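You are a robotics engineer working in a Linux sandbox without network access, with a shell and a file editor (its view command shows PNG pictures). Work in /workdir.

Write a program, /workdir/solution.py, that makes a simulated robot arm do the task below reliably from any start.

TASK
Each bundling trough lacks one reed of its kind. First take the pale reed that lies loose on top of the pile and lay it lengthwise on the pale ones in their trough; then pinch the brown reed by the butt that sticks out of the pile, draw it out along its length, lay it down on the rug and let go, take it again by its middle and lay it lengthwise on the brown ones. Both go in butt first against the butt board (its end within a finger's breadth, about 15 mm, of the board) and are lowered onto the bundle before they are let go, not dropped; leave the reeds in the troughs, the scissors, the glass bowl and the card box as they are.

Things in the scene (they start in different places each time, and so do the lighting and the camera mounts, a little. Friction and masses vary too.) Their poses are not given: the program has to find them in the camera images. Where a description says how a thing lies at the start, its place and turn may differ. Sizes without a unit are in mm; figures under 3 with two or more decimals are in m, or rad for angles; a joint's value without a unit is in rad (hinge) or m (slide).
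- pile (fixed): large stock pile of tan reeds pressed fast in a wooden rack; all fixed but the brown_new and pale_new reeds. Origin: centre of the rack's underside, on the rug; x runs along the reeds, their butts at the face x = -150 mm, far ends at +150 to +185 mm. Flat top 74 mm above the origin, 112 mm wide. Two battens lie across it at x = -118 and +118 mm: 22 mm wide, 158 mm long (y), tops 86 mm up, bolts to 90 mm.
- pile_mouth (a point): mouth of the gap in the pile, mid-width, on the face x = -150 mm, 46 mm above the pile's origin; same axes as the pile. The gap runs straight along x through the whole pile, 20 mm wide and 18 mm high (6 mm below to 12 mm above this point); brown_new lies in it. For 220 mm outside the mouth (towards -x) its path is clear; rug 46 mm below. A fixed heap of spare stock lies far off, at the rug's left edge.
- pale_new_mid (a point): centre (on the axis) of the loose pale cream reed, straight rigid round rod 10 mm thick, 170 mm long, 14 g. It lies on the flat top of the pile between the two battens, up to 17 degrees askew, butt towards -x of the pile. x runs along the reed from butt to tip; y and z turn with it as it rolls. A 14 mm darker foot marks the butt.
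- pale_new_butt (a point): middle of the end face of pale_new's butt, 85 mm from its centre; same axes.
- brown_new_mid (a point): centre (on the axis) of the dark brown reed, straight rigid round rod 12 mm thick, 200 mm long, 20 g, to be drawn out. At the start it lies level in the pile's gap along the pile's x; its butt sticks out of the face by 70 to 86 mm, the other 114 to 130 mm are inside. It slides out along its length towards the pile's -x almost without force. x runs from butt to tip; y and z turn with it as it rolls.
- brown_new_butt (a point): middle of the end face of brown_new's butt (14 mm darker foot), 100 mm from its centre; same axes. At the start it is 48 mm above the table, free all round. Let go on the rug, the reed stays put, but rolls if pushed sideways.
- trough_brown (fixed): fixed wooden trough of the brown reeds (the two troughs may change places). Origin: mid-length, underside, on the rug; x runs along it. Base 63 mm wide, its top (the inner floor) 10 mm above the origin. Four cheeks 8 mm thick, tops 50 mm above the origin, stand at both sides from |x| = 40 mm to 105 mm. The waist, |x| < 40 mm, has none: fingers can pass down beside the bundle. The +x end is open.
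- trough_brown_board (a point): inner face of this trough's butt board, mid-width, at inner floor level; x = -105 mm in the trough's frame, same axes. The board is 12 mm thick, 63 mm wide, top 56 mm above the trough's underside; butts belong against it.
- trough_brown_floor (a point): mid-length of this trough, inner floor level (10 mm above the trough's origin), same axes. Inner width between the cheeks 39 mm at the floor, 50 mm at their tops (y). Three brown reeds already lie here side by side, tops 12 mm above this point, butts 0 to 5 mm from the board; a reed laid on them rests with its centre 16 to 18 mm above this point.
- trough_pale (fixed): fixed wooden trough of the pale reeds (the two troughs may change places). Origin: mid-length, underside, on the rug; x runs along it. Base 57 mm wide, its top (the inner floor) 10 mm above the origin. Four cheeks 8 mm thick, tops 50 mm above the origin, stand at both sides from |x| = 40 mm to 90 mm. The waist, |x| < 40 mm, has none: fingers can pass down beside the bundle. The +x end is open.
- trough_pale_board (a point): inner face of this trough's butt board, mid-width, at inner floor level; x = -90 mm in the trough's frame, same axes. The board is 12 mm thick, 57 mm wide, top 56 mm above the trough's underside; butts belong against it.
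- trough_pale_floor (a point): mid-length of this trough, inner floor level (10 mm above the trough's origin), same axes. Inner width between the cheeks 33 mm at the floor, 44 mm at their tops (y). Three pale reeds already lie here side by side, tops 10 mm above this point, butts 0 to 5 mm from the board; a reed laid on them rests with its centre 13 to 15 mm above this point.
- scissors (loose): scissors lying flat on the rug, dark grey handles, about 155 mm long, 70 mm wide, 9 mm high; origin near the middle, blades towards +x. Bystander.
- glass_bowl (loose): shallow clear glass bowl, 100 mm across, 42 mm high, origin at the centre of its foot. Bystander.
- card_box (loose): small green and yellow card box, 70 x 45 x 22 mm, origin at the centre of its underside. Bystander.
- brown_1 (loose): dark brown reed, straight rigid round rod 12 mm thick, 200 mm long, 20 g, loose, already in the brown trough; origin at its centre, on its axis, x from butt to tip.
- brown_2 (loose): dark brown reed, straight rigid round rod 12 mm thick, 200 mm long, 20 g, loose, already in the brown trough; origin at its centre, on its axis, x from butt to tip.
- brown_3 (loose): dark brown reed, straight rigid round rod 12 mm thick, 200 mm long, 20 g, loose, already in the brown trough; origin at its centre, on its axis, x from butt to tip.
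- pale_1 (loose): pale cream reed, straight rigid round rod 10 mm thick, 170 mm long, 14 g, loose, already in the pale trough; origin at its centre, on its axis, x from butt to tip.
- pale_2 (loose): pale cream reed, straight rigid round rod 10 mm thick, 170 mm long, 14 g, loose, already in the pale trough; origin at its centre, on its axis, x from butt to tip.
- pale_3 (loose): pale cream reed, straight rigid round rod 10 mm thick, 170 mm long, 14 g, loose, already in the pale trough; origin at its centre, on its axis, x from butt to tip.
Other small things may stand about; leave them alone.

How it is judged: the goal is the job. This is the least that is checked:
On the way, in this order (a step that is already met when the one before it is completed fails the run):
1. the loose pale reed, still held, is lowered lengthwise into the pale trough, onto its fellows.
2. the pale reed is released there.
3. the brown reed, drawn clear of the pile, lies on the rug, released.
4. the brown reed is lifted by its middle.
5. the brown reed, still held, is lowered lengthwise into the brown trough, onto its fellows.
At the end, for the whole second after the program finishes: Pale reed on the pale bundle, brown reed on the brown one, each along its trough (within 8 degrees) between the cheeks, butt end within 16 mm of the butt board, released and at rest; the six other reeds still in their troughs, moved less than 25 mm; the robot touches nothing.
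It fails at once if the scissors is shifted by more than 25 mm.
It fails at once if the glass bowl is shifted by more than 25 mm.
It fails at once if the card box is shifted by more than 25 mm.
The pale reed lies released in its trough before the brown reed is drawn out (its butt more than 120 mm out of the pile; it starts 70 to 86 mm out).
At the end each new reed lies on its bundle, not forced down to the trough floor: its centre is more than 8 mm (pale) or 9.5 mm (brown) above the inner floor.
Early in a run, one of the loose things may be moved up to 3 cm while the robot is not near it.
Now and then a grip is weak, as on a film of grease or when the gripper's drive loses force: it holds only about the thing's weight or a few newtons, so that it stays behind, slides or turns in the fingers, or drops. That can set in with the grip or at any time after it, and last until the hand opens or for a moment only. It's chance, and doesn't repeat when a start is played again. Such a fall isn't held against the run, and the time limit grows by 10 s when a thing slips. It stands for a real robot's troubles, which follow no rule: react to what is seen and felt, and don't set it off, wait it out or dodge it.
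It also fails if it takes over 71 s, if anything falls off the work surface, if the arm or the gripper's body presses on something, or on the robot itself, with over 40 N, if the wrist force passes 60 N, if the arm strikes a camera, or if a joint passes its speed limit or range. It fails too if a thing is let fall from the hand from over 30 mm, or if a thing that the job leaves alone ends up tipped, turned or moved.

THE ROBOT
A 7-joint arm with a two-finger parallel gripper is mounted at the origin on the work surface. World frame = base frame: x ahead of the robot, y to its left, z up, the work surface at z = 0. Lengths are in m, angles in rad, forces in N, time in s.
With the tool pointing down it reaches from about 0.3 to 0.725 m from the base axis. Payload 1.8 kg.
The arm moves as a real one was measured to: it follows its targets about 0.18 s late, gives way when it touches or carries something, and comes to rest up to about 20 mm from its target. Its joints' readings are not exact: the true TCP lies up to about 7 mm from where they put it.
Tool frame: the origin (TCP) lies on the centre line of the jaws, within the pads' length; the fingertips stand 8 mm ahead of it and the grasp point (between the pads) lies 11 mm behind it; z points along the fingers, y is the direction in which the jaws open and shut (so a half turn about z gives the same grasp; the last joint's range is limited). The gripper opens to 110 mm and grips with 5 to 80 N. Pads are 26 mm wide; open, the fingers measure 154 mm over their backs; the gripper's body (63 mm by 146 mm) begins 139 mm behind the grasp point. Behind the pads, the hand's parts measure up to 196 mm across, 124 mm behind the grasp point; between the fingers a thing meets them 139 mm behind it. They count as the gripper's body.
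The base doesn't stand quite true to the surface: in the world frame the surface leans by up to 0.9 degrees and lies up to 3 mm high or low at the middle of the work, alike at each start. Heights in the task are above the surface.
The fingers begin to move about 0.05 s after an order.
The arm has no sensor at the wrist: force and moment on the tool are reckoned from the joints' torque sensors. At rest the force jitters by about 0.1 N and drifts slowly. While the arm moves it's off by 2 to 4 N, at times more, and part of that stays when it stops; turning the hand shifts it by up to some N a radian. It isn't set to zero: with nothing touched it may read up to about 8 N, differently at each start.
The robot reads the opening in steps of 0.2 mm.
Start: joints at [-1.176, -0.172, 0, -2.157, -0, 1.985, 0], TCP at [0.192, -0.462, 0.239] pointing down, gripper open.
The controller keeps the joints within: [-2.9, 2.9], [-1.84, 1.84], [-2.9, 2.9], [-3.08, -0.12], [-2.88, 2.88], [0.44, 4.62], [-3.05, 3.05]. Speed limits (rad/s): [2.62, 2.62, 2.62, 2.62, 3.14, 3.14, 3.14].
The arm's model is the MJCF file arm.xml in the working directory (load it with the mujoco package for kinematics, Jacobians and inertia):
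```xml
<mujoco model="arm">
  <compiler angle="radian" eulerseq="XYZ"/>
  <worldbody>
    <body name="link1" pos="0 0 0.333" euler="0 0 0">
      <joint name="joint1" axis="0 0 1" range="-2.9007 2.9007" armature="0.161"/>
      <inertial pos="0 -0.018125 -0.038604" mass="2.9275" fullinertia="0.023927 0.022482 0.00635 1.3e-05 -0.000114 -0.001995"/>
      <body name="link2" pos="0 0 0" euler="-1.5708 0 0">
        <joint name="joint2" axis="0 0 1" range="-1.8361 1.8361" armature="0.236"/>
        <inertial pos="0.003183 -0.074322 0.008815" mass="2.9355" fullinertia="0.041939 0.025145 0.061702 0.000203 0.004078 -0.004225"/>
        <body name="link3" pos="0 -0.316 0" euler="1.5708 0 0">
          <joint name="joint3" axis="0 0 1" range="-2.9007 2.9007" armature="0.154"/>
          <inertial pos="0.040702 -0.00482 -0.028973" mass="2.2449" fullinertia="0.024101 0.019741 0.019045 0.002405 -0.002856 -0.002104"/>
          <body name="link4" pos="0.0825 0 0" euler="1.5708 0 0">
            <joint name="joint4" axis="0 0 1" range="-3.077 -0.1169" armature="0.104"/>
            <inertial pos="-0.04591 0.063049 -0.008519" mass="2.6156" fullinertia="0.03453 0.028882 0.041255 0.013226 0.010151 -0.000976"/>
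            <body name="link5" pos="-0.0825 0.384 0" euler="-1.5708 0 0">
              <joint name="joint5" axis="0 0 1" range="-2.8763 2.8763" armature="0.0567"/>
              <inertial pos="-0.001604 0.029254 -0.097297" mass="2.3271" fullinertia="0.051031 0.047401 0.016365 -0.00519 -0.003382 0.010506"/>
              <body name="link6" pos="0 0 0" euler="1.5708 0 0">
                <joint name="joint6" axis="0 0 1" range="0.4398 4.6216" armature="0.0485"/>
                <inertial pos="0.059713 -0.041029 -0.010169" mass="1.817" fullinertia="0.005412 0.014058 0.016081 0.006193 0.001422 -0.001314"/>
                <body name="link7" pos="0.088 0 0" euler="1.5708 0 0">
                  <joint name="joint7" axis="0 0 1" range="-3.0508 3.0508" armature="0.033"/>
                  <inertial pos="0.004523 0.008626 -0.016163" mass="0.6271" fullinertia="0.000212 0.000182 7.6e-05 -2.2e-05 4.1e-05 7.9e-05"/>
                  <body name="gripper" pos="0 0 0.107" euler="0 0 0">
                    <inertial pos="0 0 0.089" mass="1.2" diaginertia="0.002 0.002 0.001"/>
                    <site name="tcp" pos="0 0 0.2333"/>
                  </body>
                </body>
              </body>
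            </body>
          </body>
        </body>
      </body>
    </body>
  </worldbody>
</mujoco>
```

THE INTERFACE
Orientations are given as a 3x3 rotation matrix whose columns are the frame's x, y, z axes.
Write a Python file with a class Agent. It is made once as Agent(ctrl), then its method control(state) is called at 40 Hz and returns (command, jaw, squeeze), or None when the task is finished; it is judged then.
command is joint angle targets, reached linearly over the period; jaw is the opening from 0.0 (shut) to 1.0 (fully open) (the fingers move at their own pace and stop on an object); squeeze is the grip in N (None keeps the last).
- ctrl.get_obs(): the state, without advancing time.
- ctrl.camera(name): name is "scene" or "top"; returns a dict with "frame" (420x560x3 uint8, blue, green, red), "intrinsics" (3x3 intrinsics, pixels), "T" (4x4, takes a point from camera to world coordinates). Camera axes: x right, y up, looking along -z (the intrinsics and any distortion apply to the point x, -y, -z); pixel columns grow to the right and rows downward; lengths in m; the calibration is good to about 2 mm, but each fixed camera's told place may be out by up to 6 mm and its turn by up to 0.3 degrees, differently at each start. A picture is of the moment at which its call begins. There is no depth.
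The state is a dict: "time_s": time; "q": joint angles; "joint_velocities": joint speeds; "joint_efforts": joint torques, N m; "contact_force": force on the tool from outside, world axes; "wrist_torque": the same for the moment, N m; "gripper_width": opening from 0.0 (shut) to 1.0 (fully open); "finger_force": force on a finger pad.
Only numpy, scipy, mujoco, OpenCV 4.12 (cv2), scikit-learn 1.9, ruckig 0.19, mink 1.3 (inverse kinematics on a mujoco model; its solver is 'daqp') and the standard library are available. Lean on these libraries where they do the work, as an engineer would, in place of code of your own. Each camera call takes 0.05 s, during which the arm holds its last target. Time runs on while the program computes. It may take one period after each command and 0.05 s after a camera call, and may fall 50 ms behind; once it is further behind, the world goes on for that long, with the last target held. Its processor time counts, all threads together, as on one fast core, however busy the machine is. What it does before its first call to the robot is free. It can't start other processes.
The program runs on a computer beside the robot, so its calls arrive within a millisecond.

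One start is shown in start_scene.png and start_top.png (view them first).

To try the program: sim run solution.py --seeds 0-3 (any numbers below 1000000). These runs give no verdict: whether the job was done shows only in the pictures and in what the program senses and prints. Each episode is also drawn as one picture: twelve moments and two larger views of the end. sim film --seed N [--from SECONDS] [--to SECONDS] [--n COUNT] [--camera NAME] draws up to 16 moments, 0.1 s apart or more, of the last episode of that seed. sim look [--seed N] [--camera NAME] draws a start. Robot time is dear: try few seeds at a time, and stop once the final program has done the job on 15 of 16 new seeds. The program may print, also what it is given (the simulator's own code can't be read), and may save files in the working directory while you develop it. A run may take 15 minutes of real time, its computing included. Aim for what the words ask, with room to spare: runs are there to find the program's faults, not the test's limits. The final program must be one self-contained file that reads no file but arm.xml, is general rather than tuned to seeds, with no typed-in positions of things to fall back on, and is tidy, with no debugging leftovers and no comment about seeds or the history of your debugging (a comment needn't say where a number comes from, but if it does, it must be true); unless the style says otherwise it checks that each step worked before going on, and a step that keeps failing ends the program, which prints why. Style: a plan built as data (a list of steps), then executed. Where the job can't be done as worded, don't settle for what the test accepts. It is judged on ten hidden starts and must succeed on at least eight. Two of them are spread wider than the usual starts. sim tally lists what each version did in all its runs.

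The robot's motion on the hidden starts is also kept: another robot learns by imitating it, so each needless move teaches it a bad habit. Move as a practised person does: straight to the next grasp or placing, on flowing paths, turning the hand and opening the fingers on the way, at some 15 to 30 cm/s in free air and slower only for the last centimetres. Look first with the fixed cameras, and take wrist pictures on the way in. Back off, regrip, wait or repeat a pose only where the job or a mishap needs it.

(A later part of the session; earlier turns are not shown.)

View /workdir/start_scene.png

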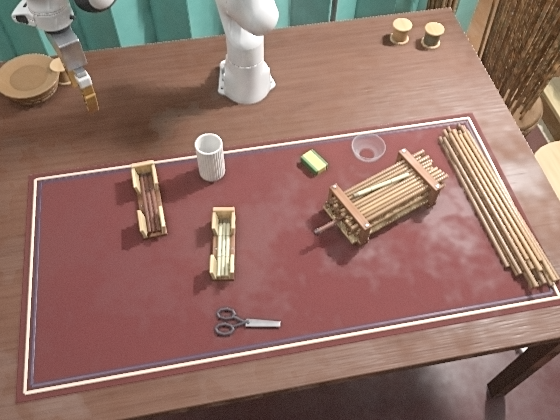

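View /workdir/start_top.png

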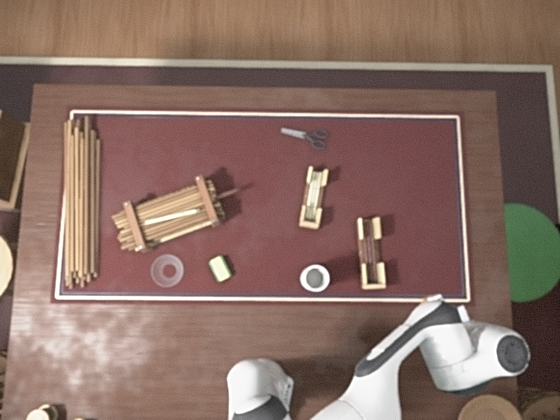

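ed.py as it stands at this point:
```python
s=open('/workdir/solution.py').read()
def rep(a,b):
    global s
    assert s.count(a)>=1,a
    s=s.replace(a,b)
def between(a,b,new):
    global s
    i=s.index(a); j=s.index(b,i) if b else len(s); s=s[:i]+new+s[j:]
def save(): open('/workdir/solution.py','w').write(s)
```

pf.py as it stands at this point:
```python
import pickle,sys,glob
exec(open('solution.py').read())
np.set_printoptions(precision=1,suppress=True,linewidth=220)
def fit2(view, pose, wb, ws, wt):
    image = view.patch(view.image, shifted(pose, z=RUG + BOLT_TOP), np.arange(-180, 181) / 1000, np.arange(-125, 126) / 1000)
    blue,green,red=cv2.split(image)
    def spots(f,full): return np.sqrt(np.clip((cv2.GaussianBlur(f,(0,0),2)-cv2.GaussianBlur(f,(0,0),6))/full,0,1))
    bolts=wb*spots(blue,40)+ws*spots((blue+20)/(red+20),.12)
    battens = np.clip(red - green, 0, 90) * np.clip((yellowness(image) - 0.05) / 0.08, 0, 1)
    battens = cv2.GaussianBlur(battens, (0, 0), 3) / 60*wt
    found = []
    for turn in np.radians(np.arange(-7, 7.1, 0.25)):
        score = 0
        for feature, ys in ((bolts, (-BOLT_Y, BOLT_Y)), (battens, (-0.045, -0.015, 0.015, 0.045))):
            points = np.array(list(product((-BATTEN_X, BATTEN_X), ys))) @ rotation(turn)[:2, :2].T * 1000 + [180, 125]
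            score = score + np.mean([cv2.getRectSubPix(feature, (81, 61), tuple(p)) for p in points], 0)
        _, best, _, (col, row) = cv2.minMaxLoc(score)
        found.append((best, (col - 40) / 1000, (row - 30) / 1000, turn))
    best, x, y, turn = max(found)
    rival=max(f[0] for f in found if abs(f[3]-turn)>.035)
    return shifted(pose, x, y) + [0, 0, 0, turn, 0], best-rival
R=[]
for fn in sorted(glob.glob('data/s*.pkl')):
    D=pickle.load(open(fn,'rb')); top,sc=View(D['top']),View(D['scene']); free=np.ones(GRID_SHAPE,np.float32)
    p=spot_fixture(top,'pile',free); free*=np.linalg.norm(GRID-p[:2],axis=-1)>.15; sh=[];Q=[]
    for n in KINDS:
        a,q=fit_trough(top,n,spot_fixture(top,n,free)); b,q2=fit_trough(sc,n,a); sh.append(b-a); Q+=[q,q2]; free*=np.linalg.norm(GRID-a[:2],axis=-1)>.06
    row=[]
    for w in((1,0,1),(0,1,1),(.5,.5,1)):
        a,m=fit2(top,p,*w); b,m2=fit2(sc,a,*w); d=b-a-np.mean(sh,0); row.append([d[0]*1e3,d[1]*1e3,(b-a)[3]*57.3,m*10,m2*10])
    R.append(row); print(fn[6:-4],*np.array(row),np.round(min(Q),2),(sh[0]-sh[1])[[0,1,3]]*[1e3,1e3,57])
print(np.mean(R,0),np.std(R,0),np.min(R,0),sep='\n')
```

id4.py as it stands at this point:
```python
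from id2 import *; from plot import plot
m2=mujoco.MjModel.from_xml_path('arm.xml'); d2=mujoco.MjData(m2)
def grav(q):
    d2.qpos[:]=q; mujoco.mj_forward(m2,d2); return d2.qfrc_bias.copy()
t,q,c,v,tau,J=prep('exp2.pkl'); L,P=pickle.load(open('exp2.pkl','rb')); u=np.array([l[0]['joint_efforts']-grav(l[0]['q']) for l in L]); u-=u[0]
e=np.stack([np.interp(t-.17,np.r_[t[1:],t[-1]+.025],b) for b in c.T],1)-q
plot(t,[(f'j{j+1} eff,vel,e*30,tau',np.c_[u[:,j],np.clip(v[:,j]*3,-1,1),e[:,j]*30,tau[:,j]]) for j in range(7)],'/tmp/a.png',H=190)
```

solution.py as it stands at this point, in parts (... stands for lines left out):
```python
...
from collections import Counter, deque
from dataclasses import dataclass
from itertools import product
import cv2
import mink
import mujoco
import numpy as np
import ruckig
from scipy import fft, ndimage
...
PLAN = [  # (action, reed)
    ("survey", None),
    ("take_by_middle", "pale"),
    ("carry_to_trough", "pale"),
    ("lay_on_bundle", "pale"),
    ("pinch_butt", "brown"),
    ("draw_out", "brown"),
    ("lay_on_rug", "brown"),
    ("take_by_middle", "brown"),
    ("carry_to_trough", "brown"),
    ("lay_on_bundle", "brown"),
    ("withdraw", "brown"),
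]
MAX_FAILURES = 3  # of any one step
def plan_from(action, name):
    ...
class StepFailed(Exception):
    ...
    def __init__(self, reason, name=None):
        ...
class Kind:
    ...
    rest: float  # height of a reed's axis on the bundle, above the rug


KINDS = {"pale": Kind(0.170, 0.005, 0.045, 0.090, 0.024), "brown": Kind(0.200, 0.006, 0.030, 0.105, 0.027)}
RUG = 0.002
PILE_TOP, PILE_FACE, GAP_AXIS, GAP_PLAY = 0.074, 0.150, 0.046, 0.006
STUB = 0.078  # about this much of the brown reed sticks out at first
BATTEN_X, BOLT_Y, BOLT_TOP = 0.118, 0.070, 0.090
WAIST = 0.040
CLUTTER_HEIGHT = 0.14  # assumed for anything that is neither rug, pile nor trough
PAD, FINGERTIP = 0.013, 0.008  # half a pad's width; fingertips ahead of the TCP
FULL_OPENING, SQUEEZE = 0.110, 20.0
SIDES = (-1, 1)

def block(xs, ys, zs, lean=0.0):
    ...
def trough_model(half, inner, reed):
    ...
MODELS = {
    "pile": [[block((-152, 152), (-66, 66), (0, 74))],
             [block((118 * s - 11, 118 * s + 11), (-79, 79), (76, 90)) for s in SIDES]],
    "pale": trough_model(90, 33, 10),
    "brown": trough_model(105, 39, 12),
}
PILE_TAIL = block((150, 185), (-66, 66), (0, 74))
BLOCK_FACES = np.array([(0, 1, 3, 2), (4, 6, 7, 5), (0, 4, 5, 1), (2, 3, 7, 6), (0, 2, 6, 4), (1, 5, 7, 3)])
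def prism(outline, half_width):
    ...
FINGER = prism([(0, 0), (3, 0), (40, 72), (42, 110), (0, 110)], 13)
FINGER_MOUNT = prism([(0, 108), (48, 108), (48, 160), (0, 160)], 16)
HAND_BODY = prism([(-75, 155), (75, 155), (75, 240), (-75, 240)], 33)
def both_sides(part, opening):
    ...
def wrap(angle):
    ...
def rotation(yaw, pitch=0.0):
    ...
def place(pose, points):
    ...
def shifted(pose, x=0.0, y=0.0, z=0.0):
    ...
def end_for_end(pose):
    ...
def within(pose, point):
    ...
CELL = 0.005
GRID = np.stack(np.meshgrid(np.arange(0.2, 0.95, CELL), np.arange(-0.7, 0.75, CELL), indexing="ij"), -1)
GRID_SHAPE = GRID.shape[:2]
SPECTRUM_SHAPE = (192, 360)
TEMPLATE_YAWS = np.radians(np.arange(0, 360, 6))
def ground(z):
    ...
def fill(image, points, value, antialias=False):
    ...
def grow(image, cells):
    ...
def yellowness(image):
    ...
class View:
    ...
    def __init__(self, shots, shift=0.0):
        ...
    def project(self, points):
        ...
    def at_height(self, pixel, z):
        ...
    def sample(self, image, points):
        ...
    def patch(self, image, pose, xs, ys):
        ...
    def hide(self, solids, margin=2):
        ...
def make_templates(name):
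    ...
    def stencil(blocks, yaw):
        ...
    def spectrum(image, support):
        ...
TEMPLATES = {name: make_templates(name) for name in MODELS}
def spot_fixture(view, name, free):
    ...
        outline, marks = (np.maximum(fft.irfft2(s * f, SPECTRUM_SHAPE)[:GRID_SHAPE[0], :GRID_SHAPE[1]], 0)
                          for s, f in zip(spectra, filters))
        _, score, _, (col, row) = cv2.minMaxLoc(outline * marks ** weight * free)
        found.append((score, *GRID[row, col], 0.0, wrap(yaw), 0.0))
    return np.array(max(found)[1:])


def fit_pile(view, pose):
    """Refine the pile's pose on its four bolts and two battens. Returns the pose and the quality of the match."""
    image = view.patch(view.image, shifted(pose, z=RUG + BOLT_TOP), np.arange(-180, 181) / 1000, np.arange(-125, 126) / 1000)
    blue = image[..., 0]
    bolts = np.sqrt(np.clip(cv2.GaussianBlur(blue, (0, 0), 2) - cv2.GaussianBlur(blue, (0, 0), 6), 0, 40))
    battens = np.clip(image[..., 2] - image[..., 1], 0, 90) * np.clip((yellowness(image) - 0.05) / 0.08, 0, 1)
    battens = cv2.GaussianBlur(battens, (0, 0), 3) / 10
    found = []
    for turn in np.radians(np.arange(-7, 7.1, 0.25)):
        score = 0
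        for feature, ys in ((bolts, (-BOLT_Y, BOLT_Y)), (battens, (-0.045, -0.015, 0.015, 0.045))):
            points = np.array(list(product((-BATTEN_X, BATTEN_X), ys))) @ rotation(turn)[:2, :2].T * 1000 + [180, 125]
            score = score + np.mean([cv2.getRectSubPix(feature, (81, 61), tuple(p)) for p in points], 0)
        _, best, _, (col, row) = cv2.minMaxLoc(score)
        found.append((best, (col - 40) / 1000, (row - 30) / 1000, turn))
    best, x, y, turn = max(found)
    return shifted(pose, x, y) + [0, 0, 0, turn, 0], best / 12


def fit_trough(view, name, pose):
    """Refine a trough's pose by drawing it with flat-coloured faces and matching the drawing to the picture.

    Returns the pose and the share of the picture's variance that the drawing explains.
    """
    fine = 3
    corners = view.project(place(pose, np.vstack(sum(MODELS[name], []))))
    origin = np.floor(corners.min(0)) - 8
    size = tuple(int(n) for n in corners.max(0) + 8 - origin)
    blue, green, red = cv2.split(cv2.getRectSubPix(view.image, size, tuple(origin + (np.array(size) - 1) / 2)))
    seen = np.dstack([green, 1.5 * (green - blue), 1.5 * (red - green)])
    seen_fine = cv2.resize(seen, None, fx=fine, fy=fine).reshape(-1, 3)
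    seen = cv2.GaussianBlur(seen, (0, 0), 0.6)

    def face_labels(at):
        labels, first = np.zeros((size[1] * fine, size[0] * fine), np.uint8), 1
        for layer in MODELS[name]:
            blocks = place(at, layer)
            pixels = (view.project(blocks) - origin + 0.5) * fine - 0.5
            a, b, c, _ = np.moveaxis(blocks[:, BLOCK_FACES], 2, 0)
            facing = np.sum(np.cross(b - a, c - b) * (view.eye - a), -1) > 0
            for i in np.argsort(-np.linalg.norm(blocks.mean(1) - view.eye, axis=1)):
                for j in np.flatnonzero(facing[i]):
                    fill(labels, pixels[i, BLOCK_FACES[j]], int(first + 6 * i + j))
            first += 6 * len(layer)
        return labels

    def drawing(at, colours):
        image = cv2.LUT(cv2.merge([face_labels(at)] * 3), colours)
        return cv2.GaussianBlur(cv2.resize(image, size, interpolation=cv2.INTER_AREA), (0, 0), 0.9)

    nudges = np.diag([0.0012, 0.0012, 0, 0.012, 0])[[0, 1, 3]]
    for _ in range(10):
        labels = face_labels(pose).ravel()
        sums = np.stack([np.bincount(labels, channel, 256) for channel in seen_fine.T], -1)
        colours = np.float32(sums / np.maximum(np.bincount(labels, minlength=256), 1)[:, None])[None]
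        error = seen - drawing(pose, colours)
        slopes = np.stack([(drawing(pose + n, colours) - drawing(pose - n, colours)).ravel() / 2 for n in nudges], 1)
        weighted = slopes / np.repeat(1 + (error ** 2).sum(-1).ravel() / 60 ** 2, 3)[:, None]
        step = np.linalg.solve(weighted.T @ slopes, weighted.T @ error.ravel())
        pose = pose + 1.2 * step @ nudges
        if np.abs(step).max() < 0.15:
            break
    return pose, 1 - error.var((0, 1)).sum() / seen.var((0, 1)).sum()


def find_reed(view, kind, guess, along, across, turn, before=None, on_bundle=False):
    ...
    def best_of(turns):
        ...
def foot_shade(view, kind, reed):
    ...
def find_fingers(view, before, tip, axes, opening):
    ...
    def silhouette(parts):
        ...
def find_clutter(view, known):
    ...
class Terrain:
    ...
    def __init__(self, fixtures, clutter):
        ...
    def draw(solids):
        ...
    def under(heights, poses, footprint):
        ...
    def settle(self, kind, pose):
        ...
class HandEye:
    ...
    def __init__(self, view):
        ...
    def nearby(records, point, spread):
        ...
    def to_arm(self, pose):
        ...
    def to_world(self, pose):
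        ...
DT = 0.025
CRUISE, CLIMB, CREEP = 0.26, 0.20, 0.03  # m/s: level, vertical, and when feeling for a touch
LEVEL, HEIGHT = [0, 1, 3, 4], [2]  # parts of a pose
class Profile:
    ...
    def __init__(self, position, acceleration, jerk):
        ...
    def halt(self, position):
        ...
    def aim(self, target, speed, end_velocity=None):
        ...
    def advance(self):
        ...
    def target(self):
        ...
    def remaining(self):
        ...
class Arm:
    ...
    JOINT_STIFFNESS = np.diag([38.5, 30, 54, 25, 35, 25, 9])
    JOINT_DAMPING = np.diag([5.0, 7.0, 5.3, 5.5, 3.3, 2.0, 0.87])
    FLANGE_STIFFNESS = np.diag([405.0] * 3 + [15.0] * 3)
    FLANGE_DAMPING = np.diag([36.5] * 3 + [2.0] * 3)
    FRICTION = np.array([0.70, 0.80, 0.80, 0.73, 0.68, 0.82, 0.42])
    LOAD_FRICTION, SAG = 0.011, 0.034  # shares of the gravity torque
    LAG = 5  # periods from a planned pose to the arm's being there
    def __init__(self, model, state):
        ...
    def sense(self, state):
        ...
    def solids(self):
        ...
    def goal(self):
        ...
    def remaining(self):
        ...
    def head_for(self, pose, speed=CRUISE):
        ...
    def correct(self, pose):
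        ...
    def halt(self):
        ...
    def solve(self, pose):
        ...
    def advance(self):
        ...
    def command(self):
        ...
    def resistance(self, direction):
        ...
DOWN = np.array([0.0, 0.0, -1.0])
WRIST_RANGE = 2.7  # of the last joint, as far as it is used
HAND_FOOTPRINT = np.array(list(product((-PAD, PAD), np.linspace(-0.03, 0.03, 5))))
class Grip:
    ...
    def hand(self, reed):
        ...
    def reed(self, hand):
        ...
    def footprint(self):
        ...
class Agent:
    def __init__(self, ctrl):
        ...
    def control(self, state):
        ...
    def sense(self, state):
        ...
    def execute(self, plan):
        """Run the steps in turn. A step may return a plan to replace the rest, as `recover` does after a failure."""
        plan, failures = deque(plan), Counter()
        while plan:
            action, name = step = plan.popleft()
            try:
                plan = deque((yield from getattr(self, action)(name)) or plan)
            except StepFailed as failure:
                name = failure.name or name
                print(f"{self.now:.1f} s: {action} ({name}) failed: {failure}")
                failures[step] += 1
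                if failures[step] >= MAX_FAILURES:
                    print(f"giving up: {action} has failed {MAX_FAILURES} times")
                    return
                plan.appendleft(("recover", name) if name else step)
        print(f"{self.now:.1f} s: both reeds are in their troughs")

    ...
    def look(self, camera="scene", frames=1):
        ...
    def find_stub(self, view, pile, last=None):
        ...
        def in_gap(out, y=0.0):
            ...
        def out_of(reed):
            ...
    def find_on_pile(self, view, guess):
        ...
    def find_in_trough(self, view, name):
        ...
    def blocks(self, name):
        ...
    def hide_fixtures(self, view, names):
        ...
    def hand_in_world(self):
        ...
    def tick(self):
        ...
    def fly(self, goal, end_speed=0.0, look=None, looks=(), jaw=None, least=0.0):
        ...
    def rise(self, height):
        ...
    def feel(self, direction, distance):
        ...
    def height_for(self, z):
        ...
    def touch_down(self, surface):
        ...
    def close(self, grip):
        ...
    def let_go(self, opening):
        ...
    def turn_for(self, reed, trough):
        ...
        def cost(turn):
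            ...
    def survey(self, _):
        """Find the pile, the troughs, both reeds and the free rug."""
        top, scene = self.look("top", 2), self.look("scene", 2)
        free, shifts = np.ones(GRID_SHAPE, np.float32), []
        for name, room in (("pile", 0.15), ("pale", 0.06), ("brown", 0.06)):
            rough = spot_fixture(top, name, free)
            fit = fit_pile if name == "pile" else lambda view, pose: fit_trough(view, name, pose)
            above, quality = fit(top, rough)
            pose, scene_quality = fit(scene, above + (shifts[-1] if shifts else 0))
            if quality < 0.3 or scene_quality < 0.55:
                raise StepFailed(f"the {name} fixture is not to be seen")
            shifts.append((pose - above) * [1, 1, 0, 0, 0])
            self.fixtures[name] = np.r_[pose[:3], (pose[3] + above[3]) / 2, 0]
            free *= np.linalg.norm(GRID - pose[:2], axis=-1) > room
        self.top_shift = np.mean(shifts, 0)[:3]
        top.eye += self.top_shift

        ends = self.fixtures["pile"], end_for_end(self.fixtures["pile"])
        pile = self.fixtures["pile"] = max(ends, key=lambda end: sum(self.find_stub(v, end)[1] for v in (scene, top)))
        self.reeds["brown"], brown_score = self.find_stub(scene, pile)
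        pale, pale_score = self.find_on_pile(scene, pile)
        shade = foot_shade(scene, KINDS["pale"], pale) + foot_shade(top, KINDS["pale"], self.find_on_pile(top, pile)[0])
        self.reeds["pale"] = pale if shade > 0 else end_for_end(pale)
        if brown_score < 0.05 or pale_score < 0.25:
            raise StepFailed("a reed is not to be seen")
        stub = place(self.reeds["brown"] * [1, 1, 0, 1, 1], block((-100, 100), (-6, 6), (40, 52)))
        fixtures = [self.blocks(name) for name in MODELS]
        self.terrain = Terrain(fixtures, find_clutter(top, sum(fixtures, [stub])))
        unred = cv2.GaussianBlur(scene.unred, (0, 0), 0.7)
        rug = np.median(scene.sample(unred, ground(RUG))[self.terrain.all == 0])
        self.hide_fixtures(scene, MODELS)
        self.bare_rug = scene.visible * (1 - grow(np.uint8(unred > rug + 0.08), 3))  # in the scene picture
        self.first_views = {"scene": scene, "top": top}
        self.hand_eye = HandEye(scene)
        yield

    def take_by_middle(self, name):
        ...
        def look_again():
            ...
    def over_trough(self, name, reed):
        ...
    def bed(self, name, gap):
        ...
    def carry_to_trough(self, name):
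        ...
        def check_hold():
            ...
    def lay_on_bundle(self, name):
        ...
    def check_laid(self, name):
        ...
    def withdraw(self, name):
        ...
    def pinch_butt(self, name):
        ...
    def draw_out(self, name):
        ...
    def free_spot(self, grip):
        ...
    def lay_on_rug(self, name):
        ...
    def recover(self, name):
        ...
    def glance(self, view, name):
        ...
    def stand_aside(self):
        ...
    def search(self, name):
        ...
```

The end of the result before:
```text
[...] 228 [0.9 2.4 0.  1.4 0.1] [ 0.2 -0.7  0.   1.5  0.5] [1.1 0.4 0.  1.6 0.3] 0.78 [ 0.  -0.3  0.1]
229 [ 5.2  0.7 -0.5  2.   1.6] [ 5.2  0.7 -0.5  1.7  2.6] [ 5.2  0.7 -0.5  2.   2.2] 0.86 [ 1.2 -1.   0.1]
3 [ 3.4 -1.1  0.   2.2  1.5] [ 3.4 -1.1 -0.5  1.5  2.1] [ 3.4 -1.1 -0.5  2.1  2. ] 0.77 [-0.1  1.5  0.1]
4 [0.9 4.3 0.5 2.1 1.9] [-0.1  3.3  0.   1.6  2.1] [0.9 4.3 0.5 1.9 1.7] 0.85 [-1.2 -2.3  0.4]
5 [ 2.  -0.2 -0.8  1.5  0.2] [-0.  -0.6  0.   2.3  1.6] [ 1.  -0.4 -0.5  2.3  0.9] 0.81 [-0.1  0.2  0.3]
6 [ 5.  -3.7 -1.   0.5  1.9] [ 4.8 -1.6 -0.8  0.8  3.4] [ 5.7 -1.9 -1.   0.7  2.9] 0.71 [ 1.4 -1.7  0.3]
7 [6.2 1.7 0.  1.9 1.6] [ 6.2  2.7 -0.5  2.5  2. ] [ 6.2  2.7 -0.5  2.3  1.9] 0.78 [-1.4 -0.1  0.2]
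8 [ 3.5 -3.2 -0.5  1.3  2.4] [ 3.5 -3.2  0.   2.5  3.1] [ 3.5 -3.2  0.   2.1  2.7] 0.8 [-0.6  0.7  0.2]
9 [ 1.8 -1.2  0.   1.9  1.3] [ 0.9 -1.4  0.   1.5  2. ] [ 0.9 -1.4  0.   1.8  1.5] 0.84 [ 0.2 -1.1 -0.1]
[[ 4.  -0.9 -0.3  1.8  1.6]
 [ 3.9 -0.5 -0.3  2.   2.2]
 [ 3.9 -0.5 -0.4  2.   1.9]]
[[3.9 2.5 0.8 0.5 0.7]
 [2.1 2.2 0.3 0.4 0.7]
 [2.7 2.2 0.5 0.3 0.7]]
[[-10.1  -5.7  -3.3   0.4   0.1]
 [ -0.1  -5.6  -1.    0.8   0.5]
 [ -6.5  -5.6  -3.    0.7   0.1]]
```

```bash
cd /workdir; python - <<'E'
from ed import *
between("def fit_pile","def fit_trough",'''def fit_pile(view, pose, reach, turn):
    """Refine the pile's pose, by up to `reach` mm and `turn` degrees, on its four grey bolts and two orange battens.

    Returns the pose and the quality of the match.
    """
    xs, ys = np.arange(-180, 181) / 1000, np.arange(-125, 126) / 1000
    image = view.patch(view.image, shifted(pose, z=RUG + BATTEN_TOP), xs, ys)
    blue, green, red = cv2.split(image)
    grey = (blue + 20) / (red + 20)
    bolts = np.sqrt(np.clip((cv2.GaussianBlur(grey, (0, 0), 2) - cv2.GaussianBlur(grey, (0, 0), 6)) / 0.12, 0, 1))
    battens = np.clip(red - green, 0, 90) * np.clip((yellowness(image) - 0.05) / 0.08, 0, 1)
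    battens = cv2.GaussianBlur(battens, (0, 0), 3) / 60
    found = []
    for angle in np.radians(np.arange(-turn, turn + 0.1, 0.25)):
        score = 0
        for feature, spots in ((bolts, (-BOLT_Y, BOLT_Y)), (battens, (-0.045, -0.015, 0.015, 0.045))):
            points = np.array(list(product((-BATTEN_X, BATTEN_X), spots))) @ rotation(angle)[:2, :2].T
            pixels = (points - [xs[0], ys[0]]) * 1000
            score = score + np.mean([cv2.getRectSubPix(feature, (2 * reach + 1,) * 2, tuple(p)) for p in pixels], 0)
        _, best, _, (col, row) = cv2.minMaxLoc(score)
        found.append((best, (col - reach) / 1000, (row - reach) / 1000, angle))
    best, x, y, angle = max(found)
    return shifted(pose, x, y) + [0, 0, 0, angle, 0], best / 2


''')
rep("BATTEN_X, BOLT_Y, BOLT_TOP = 0.118, 0.070, 0.090","BATTEN_X, BATTEN_TOP, BOLT_Y = 0.118, 0.086, 0.070")
rep("Returns the pose and the share of the picture's variance that the drawing explains.","Returns the pose and the share of the picture's variance, on and round the trough, that the drawing explains.")
rep("    return pose, 1 - error.var((0, 1)).sum() / seen.var((0, 1)).sum()","    near = grow(face_labels(pose)[::fine, ::fine], 4) > 0\n    return pose, 1 - error[near].var(0).sum() / seen[near].var(0).sum()")
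between("        free, shifts = np.ones","        ends = self.fixtures",'''        free, rough, fits = np.ones(GRID_SHAPE, np.float32), {}, {}
        for name, room in (("pile", 0.15), ("pale", 0.06), ("brown", 0.06)):
            rough[name] = spot_fixture(top, name, free)
            free *= np.linalg.norm(GRID - rough[name][:2], axis=-1) > room
        for name in KINDS:
            above = fit_trough(top, name, rough[name])
            fits[name] = above, fit_trough(scene, name, above[0])
        shift = np.mean([front - above for (above, _), (front, _) in fits.values()], 0) * [1, 1, 0, 0, 0]
        above = fit_pile(top, rough["pile"], 35, 7)
        fits["pile"] = above, fit_pile(scene, above[0] + shift, 9, 1.5)
        for name, ((above, top_quality), (front, scene_quality)) in fits.items():
            if min(top_quality, scene_quality) < 0.4:
                raise StepFailed(f"the fixture '{name}' is not to be seen")
            self.fixtures[name] = np.r_[front[:3], (front[3] + above[3]) / 2, 0]
        self.top_shift = shift[:3]
        top.eye += self.top_shift

''')
rep('''print(f"{self.now:.1f} s: {action} ({name}) failed: {failure}")''','''print(f"{self.now:.1f} s: {action} ({name or 'scene'}) failed: {failure}")''')
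save()
E
cat > off3.py <<'E'
import pickle,sys,glob,time
exec(open('solution.py').read())
np.set_printoptions(precision=2,suppress=True,linewidth=220)
o=[]
for fn in sorted(glob.glob('data/s*.pkl')):
    D=pickle.load(open(fn,'rb'))
    class C:
        k=0
        def camera(self,n): self.k+=1; return D[n][self.k%2]
        def get_obs(self): return D['st']
    a=Agent(C()); a.arm=Arm(a.model,D['st']); g=a.survey(None); t=time.process_time()
    try: next(g)
    except StepFailed as e: print(fn,e); continue
    t=time.process_time()-t; L=g.gi_frame.f_locals; F=L['fits']; p=a.fixtures['pile']; sc=View(D['scene']); tp=L['top']
    print(fn[6:-4],np.array([x[1] for f in F.values() for x in f]),(F['pile'][1][0]-F['pile'][0][0]-L['shift'])[[0,1,3]]*[1e3,1e3,57.3],'stub',np.array([a.find_stub(v,e)[1] for e in(p,end_for_end(p)) for v in(sc,tp)]),within(p,a.reeds['brown'])[:2]*1e3,'pale %.2f %.2f t %.2f'%(L['pale_score'],L['shade'],t),p[[0,1,3]]*[1,1,57.3])
    im=sc.patch(sc.image,shifted(a.reeds['pale'],z=.0025),np.arange(-105,105,.5)/1e3,np.arange(-12,12,.5)/1e3); im[:,[40,380]]=(255,0,0); im=im.astype(np.uint8); cv2.putText(im,fn[6:-4],(0,12),0,.45,(255,0,0)); o.append(im)
o+=[o[0]*0]*(-len(o)%4)
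cv2.imwrite('/tmp/a.png',np.vstack([np.hstack(o[i:i+4]) for i in range(0,len(o),4)]))
E
python off3.py
```

View /tmp/a.png

```text
0 [0.84 0.85 0.88 0.86 0.77 0.85] [-1.38  3.89  0.  ] stub [ 0.27  0.31 -0.06 -0.09] [-130.   -0.] pale 0.92 0.31 t 0.68 [ 0.48  0.25 95.51]
1 [0.9  0.88 0.89 0.85 0.72 0.87] [-2.98 -0.37  0.  ] stub [ 0.31  0.34 -0.07 -0.09] [-132.    -1.5] pale 0.91 -0.28 t 0.75 [ 0.53  0.18 97.01]
10 [0.85 0.86 0.85 0.82 0.73 0.91] [-2.05  1.95  0.  ] stub [ 0.28  0.3  -0.08 -0.1 ] [-132.    -1.5] pale 0.97 0.22 t 0.61 [ 0.59  0.31 91.51]
106 [0.89 0.85 0.87 0.87 0.79 0.72] [-0.66  2.14  0.  ] stub [ 0.28  0.26 -0.08 -0.09] [-128.    0.] pale 0.90 0.36 t 0.54 [ 0.58  0.28 80.51]
11 [0.84 0.87 0.87 0.81 0.77 0.94] [0. 0. 0.] stub [ 0.39  0.37 -0.09 -0.11] [-138.      0.75] pale 1.01 0.27 t 0.65 [ 0.47  0.15 87.01]
12 [0.85 0.82 0.89 0.85 0.83 0.8 ] [ 0.67 -2.13  0.  ] stub [ 0.32  0.26 -0.08 -0.09] [-130.   -0.] pale 0.83 0.22 t 0.73 [ 0.62  0.32 81.01]
13 [0.86 0.86 0.87 0.86 0.65 0.8 ] [ 0.26 -3.6  -0.5 ] stub [ 0.35  0.3  -0.08 -0.09] [-136.      0.75] pale 0.94 0.39 t 0.62 [ 0.63  0.27 60.25]
14 [0.84 0.83 0.84 0.81 0.71 0.78] [-3.14  0.35  0.  ] stub [ 0.25  0.25 -0.05 -0.09] [-128.    -1.5] pale 0.82 0.34 t 0.51 [  0.55   0.26 102.01]
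15 [0.9  0.86 0.89 0.8  0.77 0.89] [ 0.01 -2.24 -0.5 ] stub [ 0.32  0.26 -0.08 -0.1 ] [-128.    -1.5] pale 0.95 0.29 t 0.53 [ 0.59  0.22 63.5 ]
2 [0.83 0.84 0.87 0.84 0.67 0.85] [-0.28 -1.98  0.  ] stub [ 0.32  0.29 -0.08 -0.09] [-132.      0.75] pale 0.97 0.24 t 0.55 [ 0.58  0.33 82.01]
200 [0.88 0.84 0.86 0.84 0.67 0.79] [ 3.67 -2.12 -0.5 ] stub [ 0.26  0.24 -0.06 -0.11] [-128.      0.75] pale 0.87 -0.22 t 0.55 [  0.55   0.25 104.76]
201 [0.72 0.82 0.89 0.8  0.73 0.92] [ 0. -0.  0.] stub [ 0.22  0.3  -0.04 -0.11] [-126.    -1.5] pale 0.89 0.26 t 0.49 [  0.52   0.28 116.51]
202 [0.88 0.88 0.89 0.84 0.7  0.88] [ 3.79 -3.82  0.  ] stub [ 0.26  0.3  -0.04 -0.11] [-132.   -0.] pale 0.96 -0.28 t 0.47 [  0.5    0.27 113.01]
203 [0.89 0.92 0.87 0.74 0.74 0.88] [ 4.36 -1.01 -0.5 ] stub [ 0.28  0.3  -0.06 -0.1 ] [-134.      0.75] pale 0.85 0.49 t 0.66 [  0.54   0.23 103.26]
204 [0.88 0.87 0.9  0.83 0.73 0.9 ] [ 1.57 -1.59 -0.25] stub [ 0.36  0.33 -0.1  -0.1 ] [-138.    0.] pale 0.89 0.22 t 0.51 [ 0.57  0.21 71.13]
205 [0.82 0.84 0.86 0.82 0.73 0.86] [3.66 2.57 0.  ] stub [ 0.32  0.35 -0.07 -0.11] [-134.    -1.5] pale 0.96 0.29 t 0.61 [ 0.65  0.19 98.51]
206 [0.84 0.86 0.89 0.79 0.71 0.84] [ 1.96  1.07 -0.5 ] stub [ 0.22  0.25 -0.04 -0.09] [-122.    -1.5] pale 0.89 0.36 t 0.47 [ 0.52  0.33 91.76]
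207 [0.85 0.83 0.87 0.79 0.69 0.68] [ 0.98  0.21 -0.5 ] stub [ 0.22  0.24 -0.05 -0.11] [-124.      0.75] pale 0.74 0.27 t 0.50 [  0.52   0.2  101.76]
208 [0.86 0.84 0.87 0.82 0.66 0.82] [1.41 4.25 0.  ] stub [ 0.23  0.29 -0.05 -0.1 ] [-126.    0.] pale 0.90 0.21 t 0.76 [ 0.61  0.35 98.26]
209 [0.91 0.91 0.88 0.88 0.7  0.86] [-2.45  4.36  0.  ] stub [ 0.35  0.31 -0.07 -0.09] [-138.    -1.5] pale 0.96 0.39 t 0.66 [ 0.53  0.35 82.51]
210 [0.88 0.88 0.89 0.75 0.74 0.9 ] [-2.57  1.17  0.75] stub [ 0.29  0.37 -0.04 -0.11] [-138.   -0.] pale 0.95 0.22 t 0.69 [  0.48   0.21 110.88]
211 [0.81 0.83 0.87 0.84 0.8  0.89] [ 2.53  1.27 -0.5 ] stub [ 0.36  0.36 -0.09 -0.1 ] [-134.     1.5] pale 0.93 -0.32 t 0.60 [ 0.55  0.22 71.51]
212 [0.82 0.81 0.87 0.82 0.66 0.81] [ 3.    0.05 -1.  ] stub [ 0.32  0.25 -0.07 -0.1 ] [-134.    -1.5] pale 0.92 0.19 t 0.73 [ 0.61  0.29 90.51]
213 [0.85 0.85 0.87 0.8  0.75 0.91] [ 3.82 -4.17 -1.  ] stub [ 0.3   0.26 -0.08 -0.1 ] [-128.     1.5] pale 0.89 0.20 t 0.61 [ 0.6   0.25 87.01]
214 [0.88 0.88 0.89 0.85 0.68 0.84] [0.09 1.   0.  ] stub [ 0.31  0.27 -0.08 -0.09] [-134.      0.75] pale 0.93 -0.40 t 0.53 [ 0.52  0.31 85.01]
215 [0.84 0.83 0.86 0.81 0.72 0.83] [1.92 0.56 0.  ] stub [ 0.26  0.2  -0.06 -0.12] [-128.     -0.75] pale 0.91 -0.19 t 0.67 [  0.66   0.25 106.26]
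216 [0.83 0.82 0.87 0.81 0.76 0.9 ] [-1.19  0.76  0.  ] stub [ 0.28  0.3  -0.06 -0.11] [-130.      0.75] pale 0.91 -0.31 t 0.62 [  0.56   0.18 102.51]
217 [0.83 0.86 0.89 0.84 0.62 0.78] [ 0.   0.  -0.5] stub [ 0.34  0.31 -0.1  -0.1 ] [-132.      0.75] pale 1.00 -0.29 t 0.54 [ 0.57  0.19 63.75]
218 [0.8  0.82 0.89 0.82 0.73 0.92] [0.89 1.1  0.  ] stub [ 0.34  0.33 -0.06 -0.1 ] [-138.      0.75] pale 1.01 0.33 t 0.70 [ 0.58  0.25 96.01]
219 [0.84 0.85 0.88 0.8  0.75 0.87] [ 2.09  1.91 -0.5 ] stub [ 0.24  0.23 -0.07 -0.1 ] [-132.     1.5] pale 0.90 0.27 t 0.52 [ 0.5   0.28 87.26]
220 [0.81 0.82 0.87 0.82 0.71 0.87] [ 4.73  1.89 -0.5 ] stub [ 0.33  0.24 -0.07 -0.11] [-136.      0.75] pale 0.97 0.33 t 0.60 [  0.56   0.19 100.26]
221 [0.89 0.9  0.9  0.86 0.77 0.92] [-2.54 -1.24 -0.5 ] stub [ 0.34  0.25 -0.07 -0.09] [-130.    0.] pale 0.97 0.18 t 0.68 [ 0.68  0.16 70.76]
222 [0.87 0.85 0.89 0.86 0.73 0.91] [3.93 2.14 0.  ] stub [ 0.3   0.23 -0.08 -0.1 ] [-128.     -0.75] pale 0.97 -0.32 t 0.67 [ 0.53  0.16 92.01]
223 [0.85 0.86 0.87 0.86 0.69 0.86] [ 2.16 -0.56 -1.  ] stub [ 0.23  0.25 -0.03 -0.09] [-126.     -0.75] pale 0.76 0.16 t 0.57 [  0.49   0.36 101.51]
224 [0.85 0.86 0.86 0.84 0.68 0.83] [-0.76  3.07 -0.5 ] stub [ 0.22  0.25 -0.06 -0.07] [-114.     -0.75] pale 0.93 0.31 t 0.52 [ 0.47  0.36 85.26]
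225 [0.88 0.87 0.88 0.79 0.76 0.83] [ 1.31 -2.88 -0.75] stub [ 0.25  0.21 -0.07 -0.1 ] [-126.     -0.75] pale 0.80 0.26 t 0.64 [ 0.52  0.28 95.63]
226 [0.82 0.81 0.84 0.82 0.77 0.87] [ 3.15  0.27 -0.5 ] stub [ 0.35  0.28 -0.09 -0.09] [-130.     -0.75] pale 0.91 -0.32 t 0.69 [ 0.49  0.26 76.26]
227 [0.87 0.86 0.9  0.85 0.75 0.86] [ 0.51 -2.96  0.  ] stub [ 0.19  0.23 -0.05 -0.09] [-124.   -0.] pale 0.88 0.12 t 0.51 [ 0.62  0.35 99.76]
228 [0.88 0.85 0.88 0.77 0.65 0.58] [-1.99 -0.21 -0.5 ] stub [ 0.26  0.28 -0.06 -0.1 ] [-128.    0.] pale 0.88 0.19 t 0.53 [ 0.53  0.26 95.76]
229 [0.83 0.82 0.87 0.86 0.73 0.9 ] [ 2.    1.   -0.75] stub [ 0.31  0.27 -0.03 -0.09] [-128.   -0.] pale 0.99 0.32 t 0.66 [ 0.69  0.18 52.88]
3 [0.85 0.84 0.86 0.8  0.65 0.8 ] [-0.35 -0.94 -0.5 ] stub [ 0.37  0.34 -0.05 -0.09] [-136.     -0.75] pale 0.89 0.27 t 0.43 [ 0.59  0.17 69.51]
4 [0.86 0.86 0.87 0.85 0.69 0.86] [-3.17  4.89  0.  ] stub [ 0.31  0.33 -0.07 -0.09] [-132.     -0.75] pale 0.97 0.37 t 0.50 [ 0.56  0.22 92.01]
5 [0.82 0.84 0.89 0.81 0.74 0.8 ] [-3.13  0.42  0.  ] stub [ 0.28  0.28 -0.04 -0.08] [-136.     -0.75] pale 0.87 0.28 t 0.58 [  0.52   0.34 100.76]
6 [0.83 0.82 0.87 0.79 0.63 0.91] [ 1.31  0.54 -0.75] stub [ 0.27  0.26 -0.02 -0.11] [-122.      0.75] pale 0.91 0.27 t 0.52 [ 0.67  0.16 67.13]
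7 [0.86 0.84 0.87 0.8  0.72 0.79] [ 3.05  2.95 -0.25] stub [ 0.3   0.31 -0.06 -0.07] [-134.     1.5] pale 0.91 0.35 t 0.53 [ 0.49  0.37 88.88]
8 [0.86 0.85 0.86 0.81 0.74 0.89] [ 0.57 -2.94 -0.25] stub [ 0.22  0.27 -0.05 -0.08] [-126.     -0.75] pale 0.87 0.20 t 0.60 [  0.48   0.32 100.88]
9 [0.85 0.83 0.9  0.84 0.74 0.85] [-3.16  0.19  0.  ] stub [ 0.27  0.31 -0.06 -0.1 ] [-130.    0.] pale 0.98 0.25 t 0.53 [  0.47   0.18 105.01]
```

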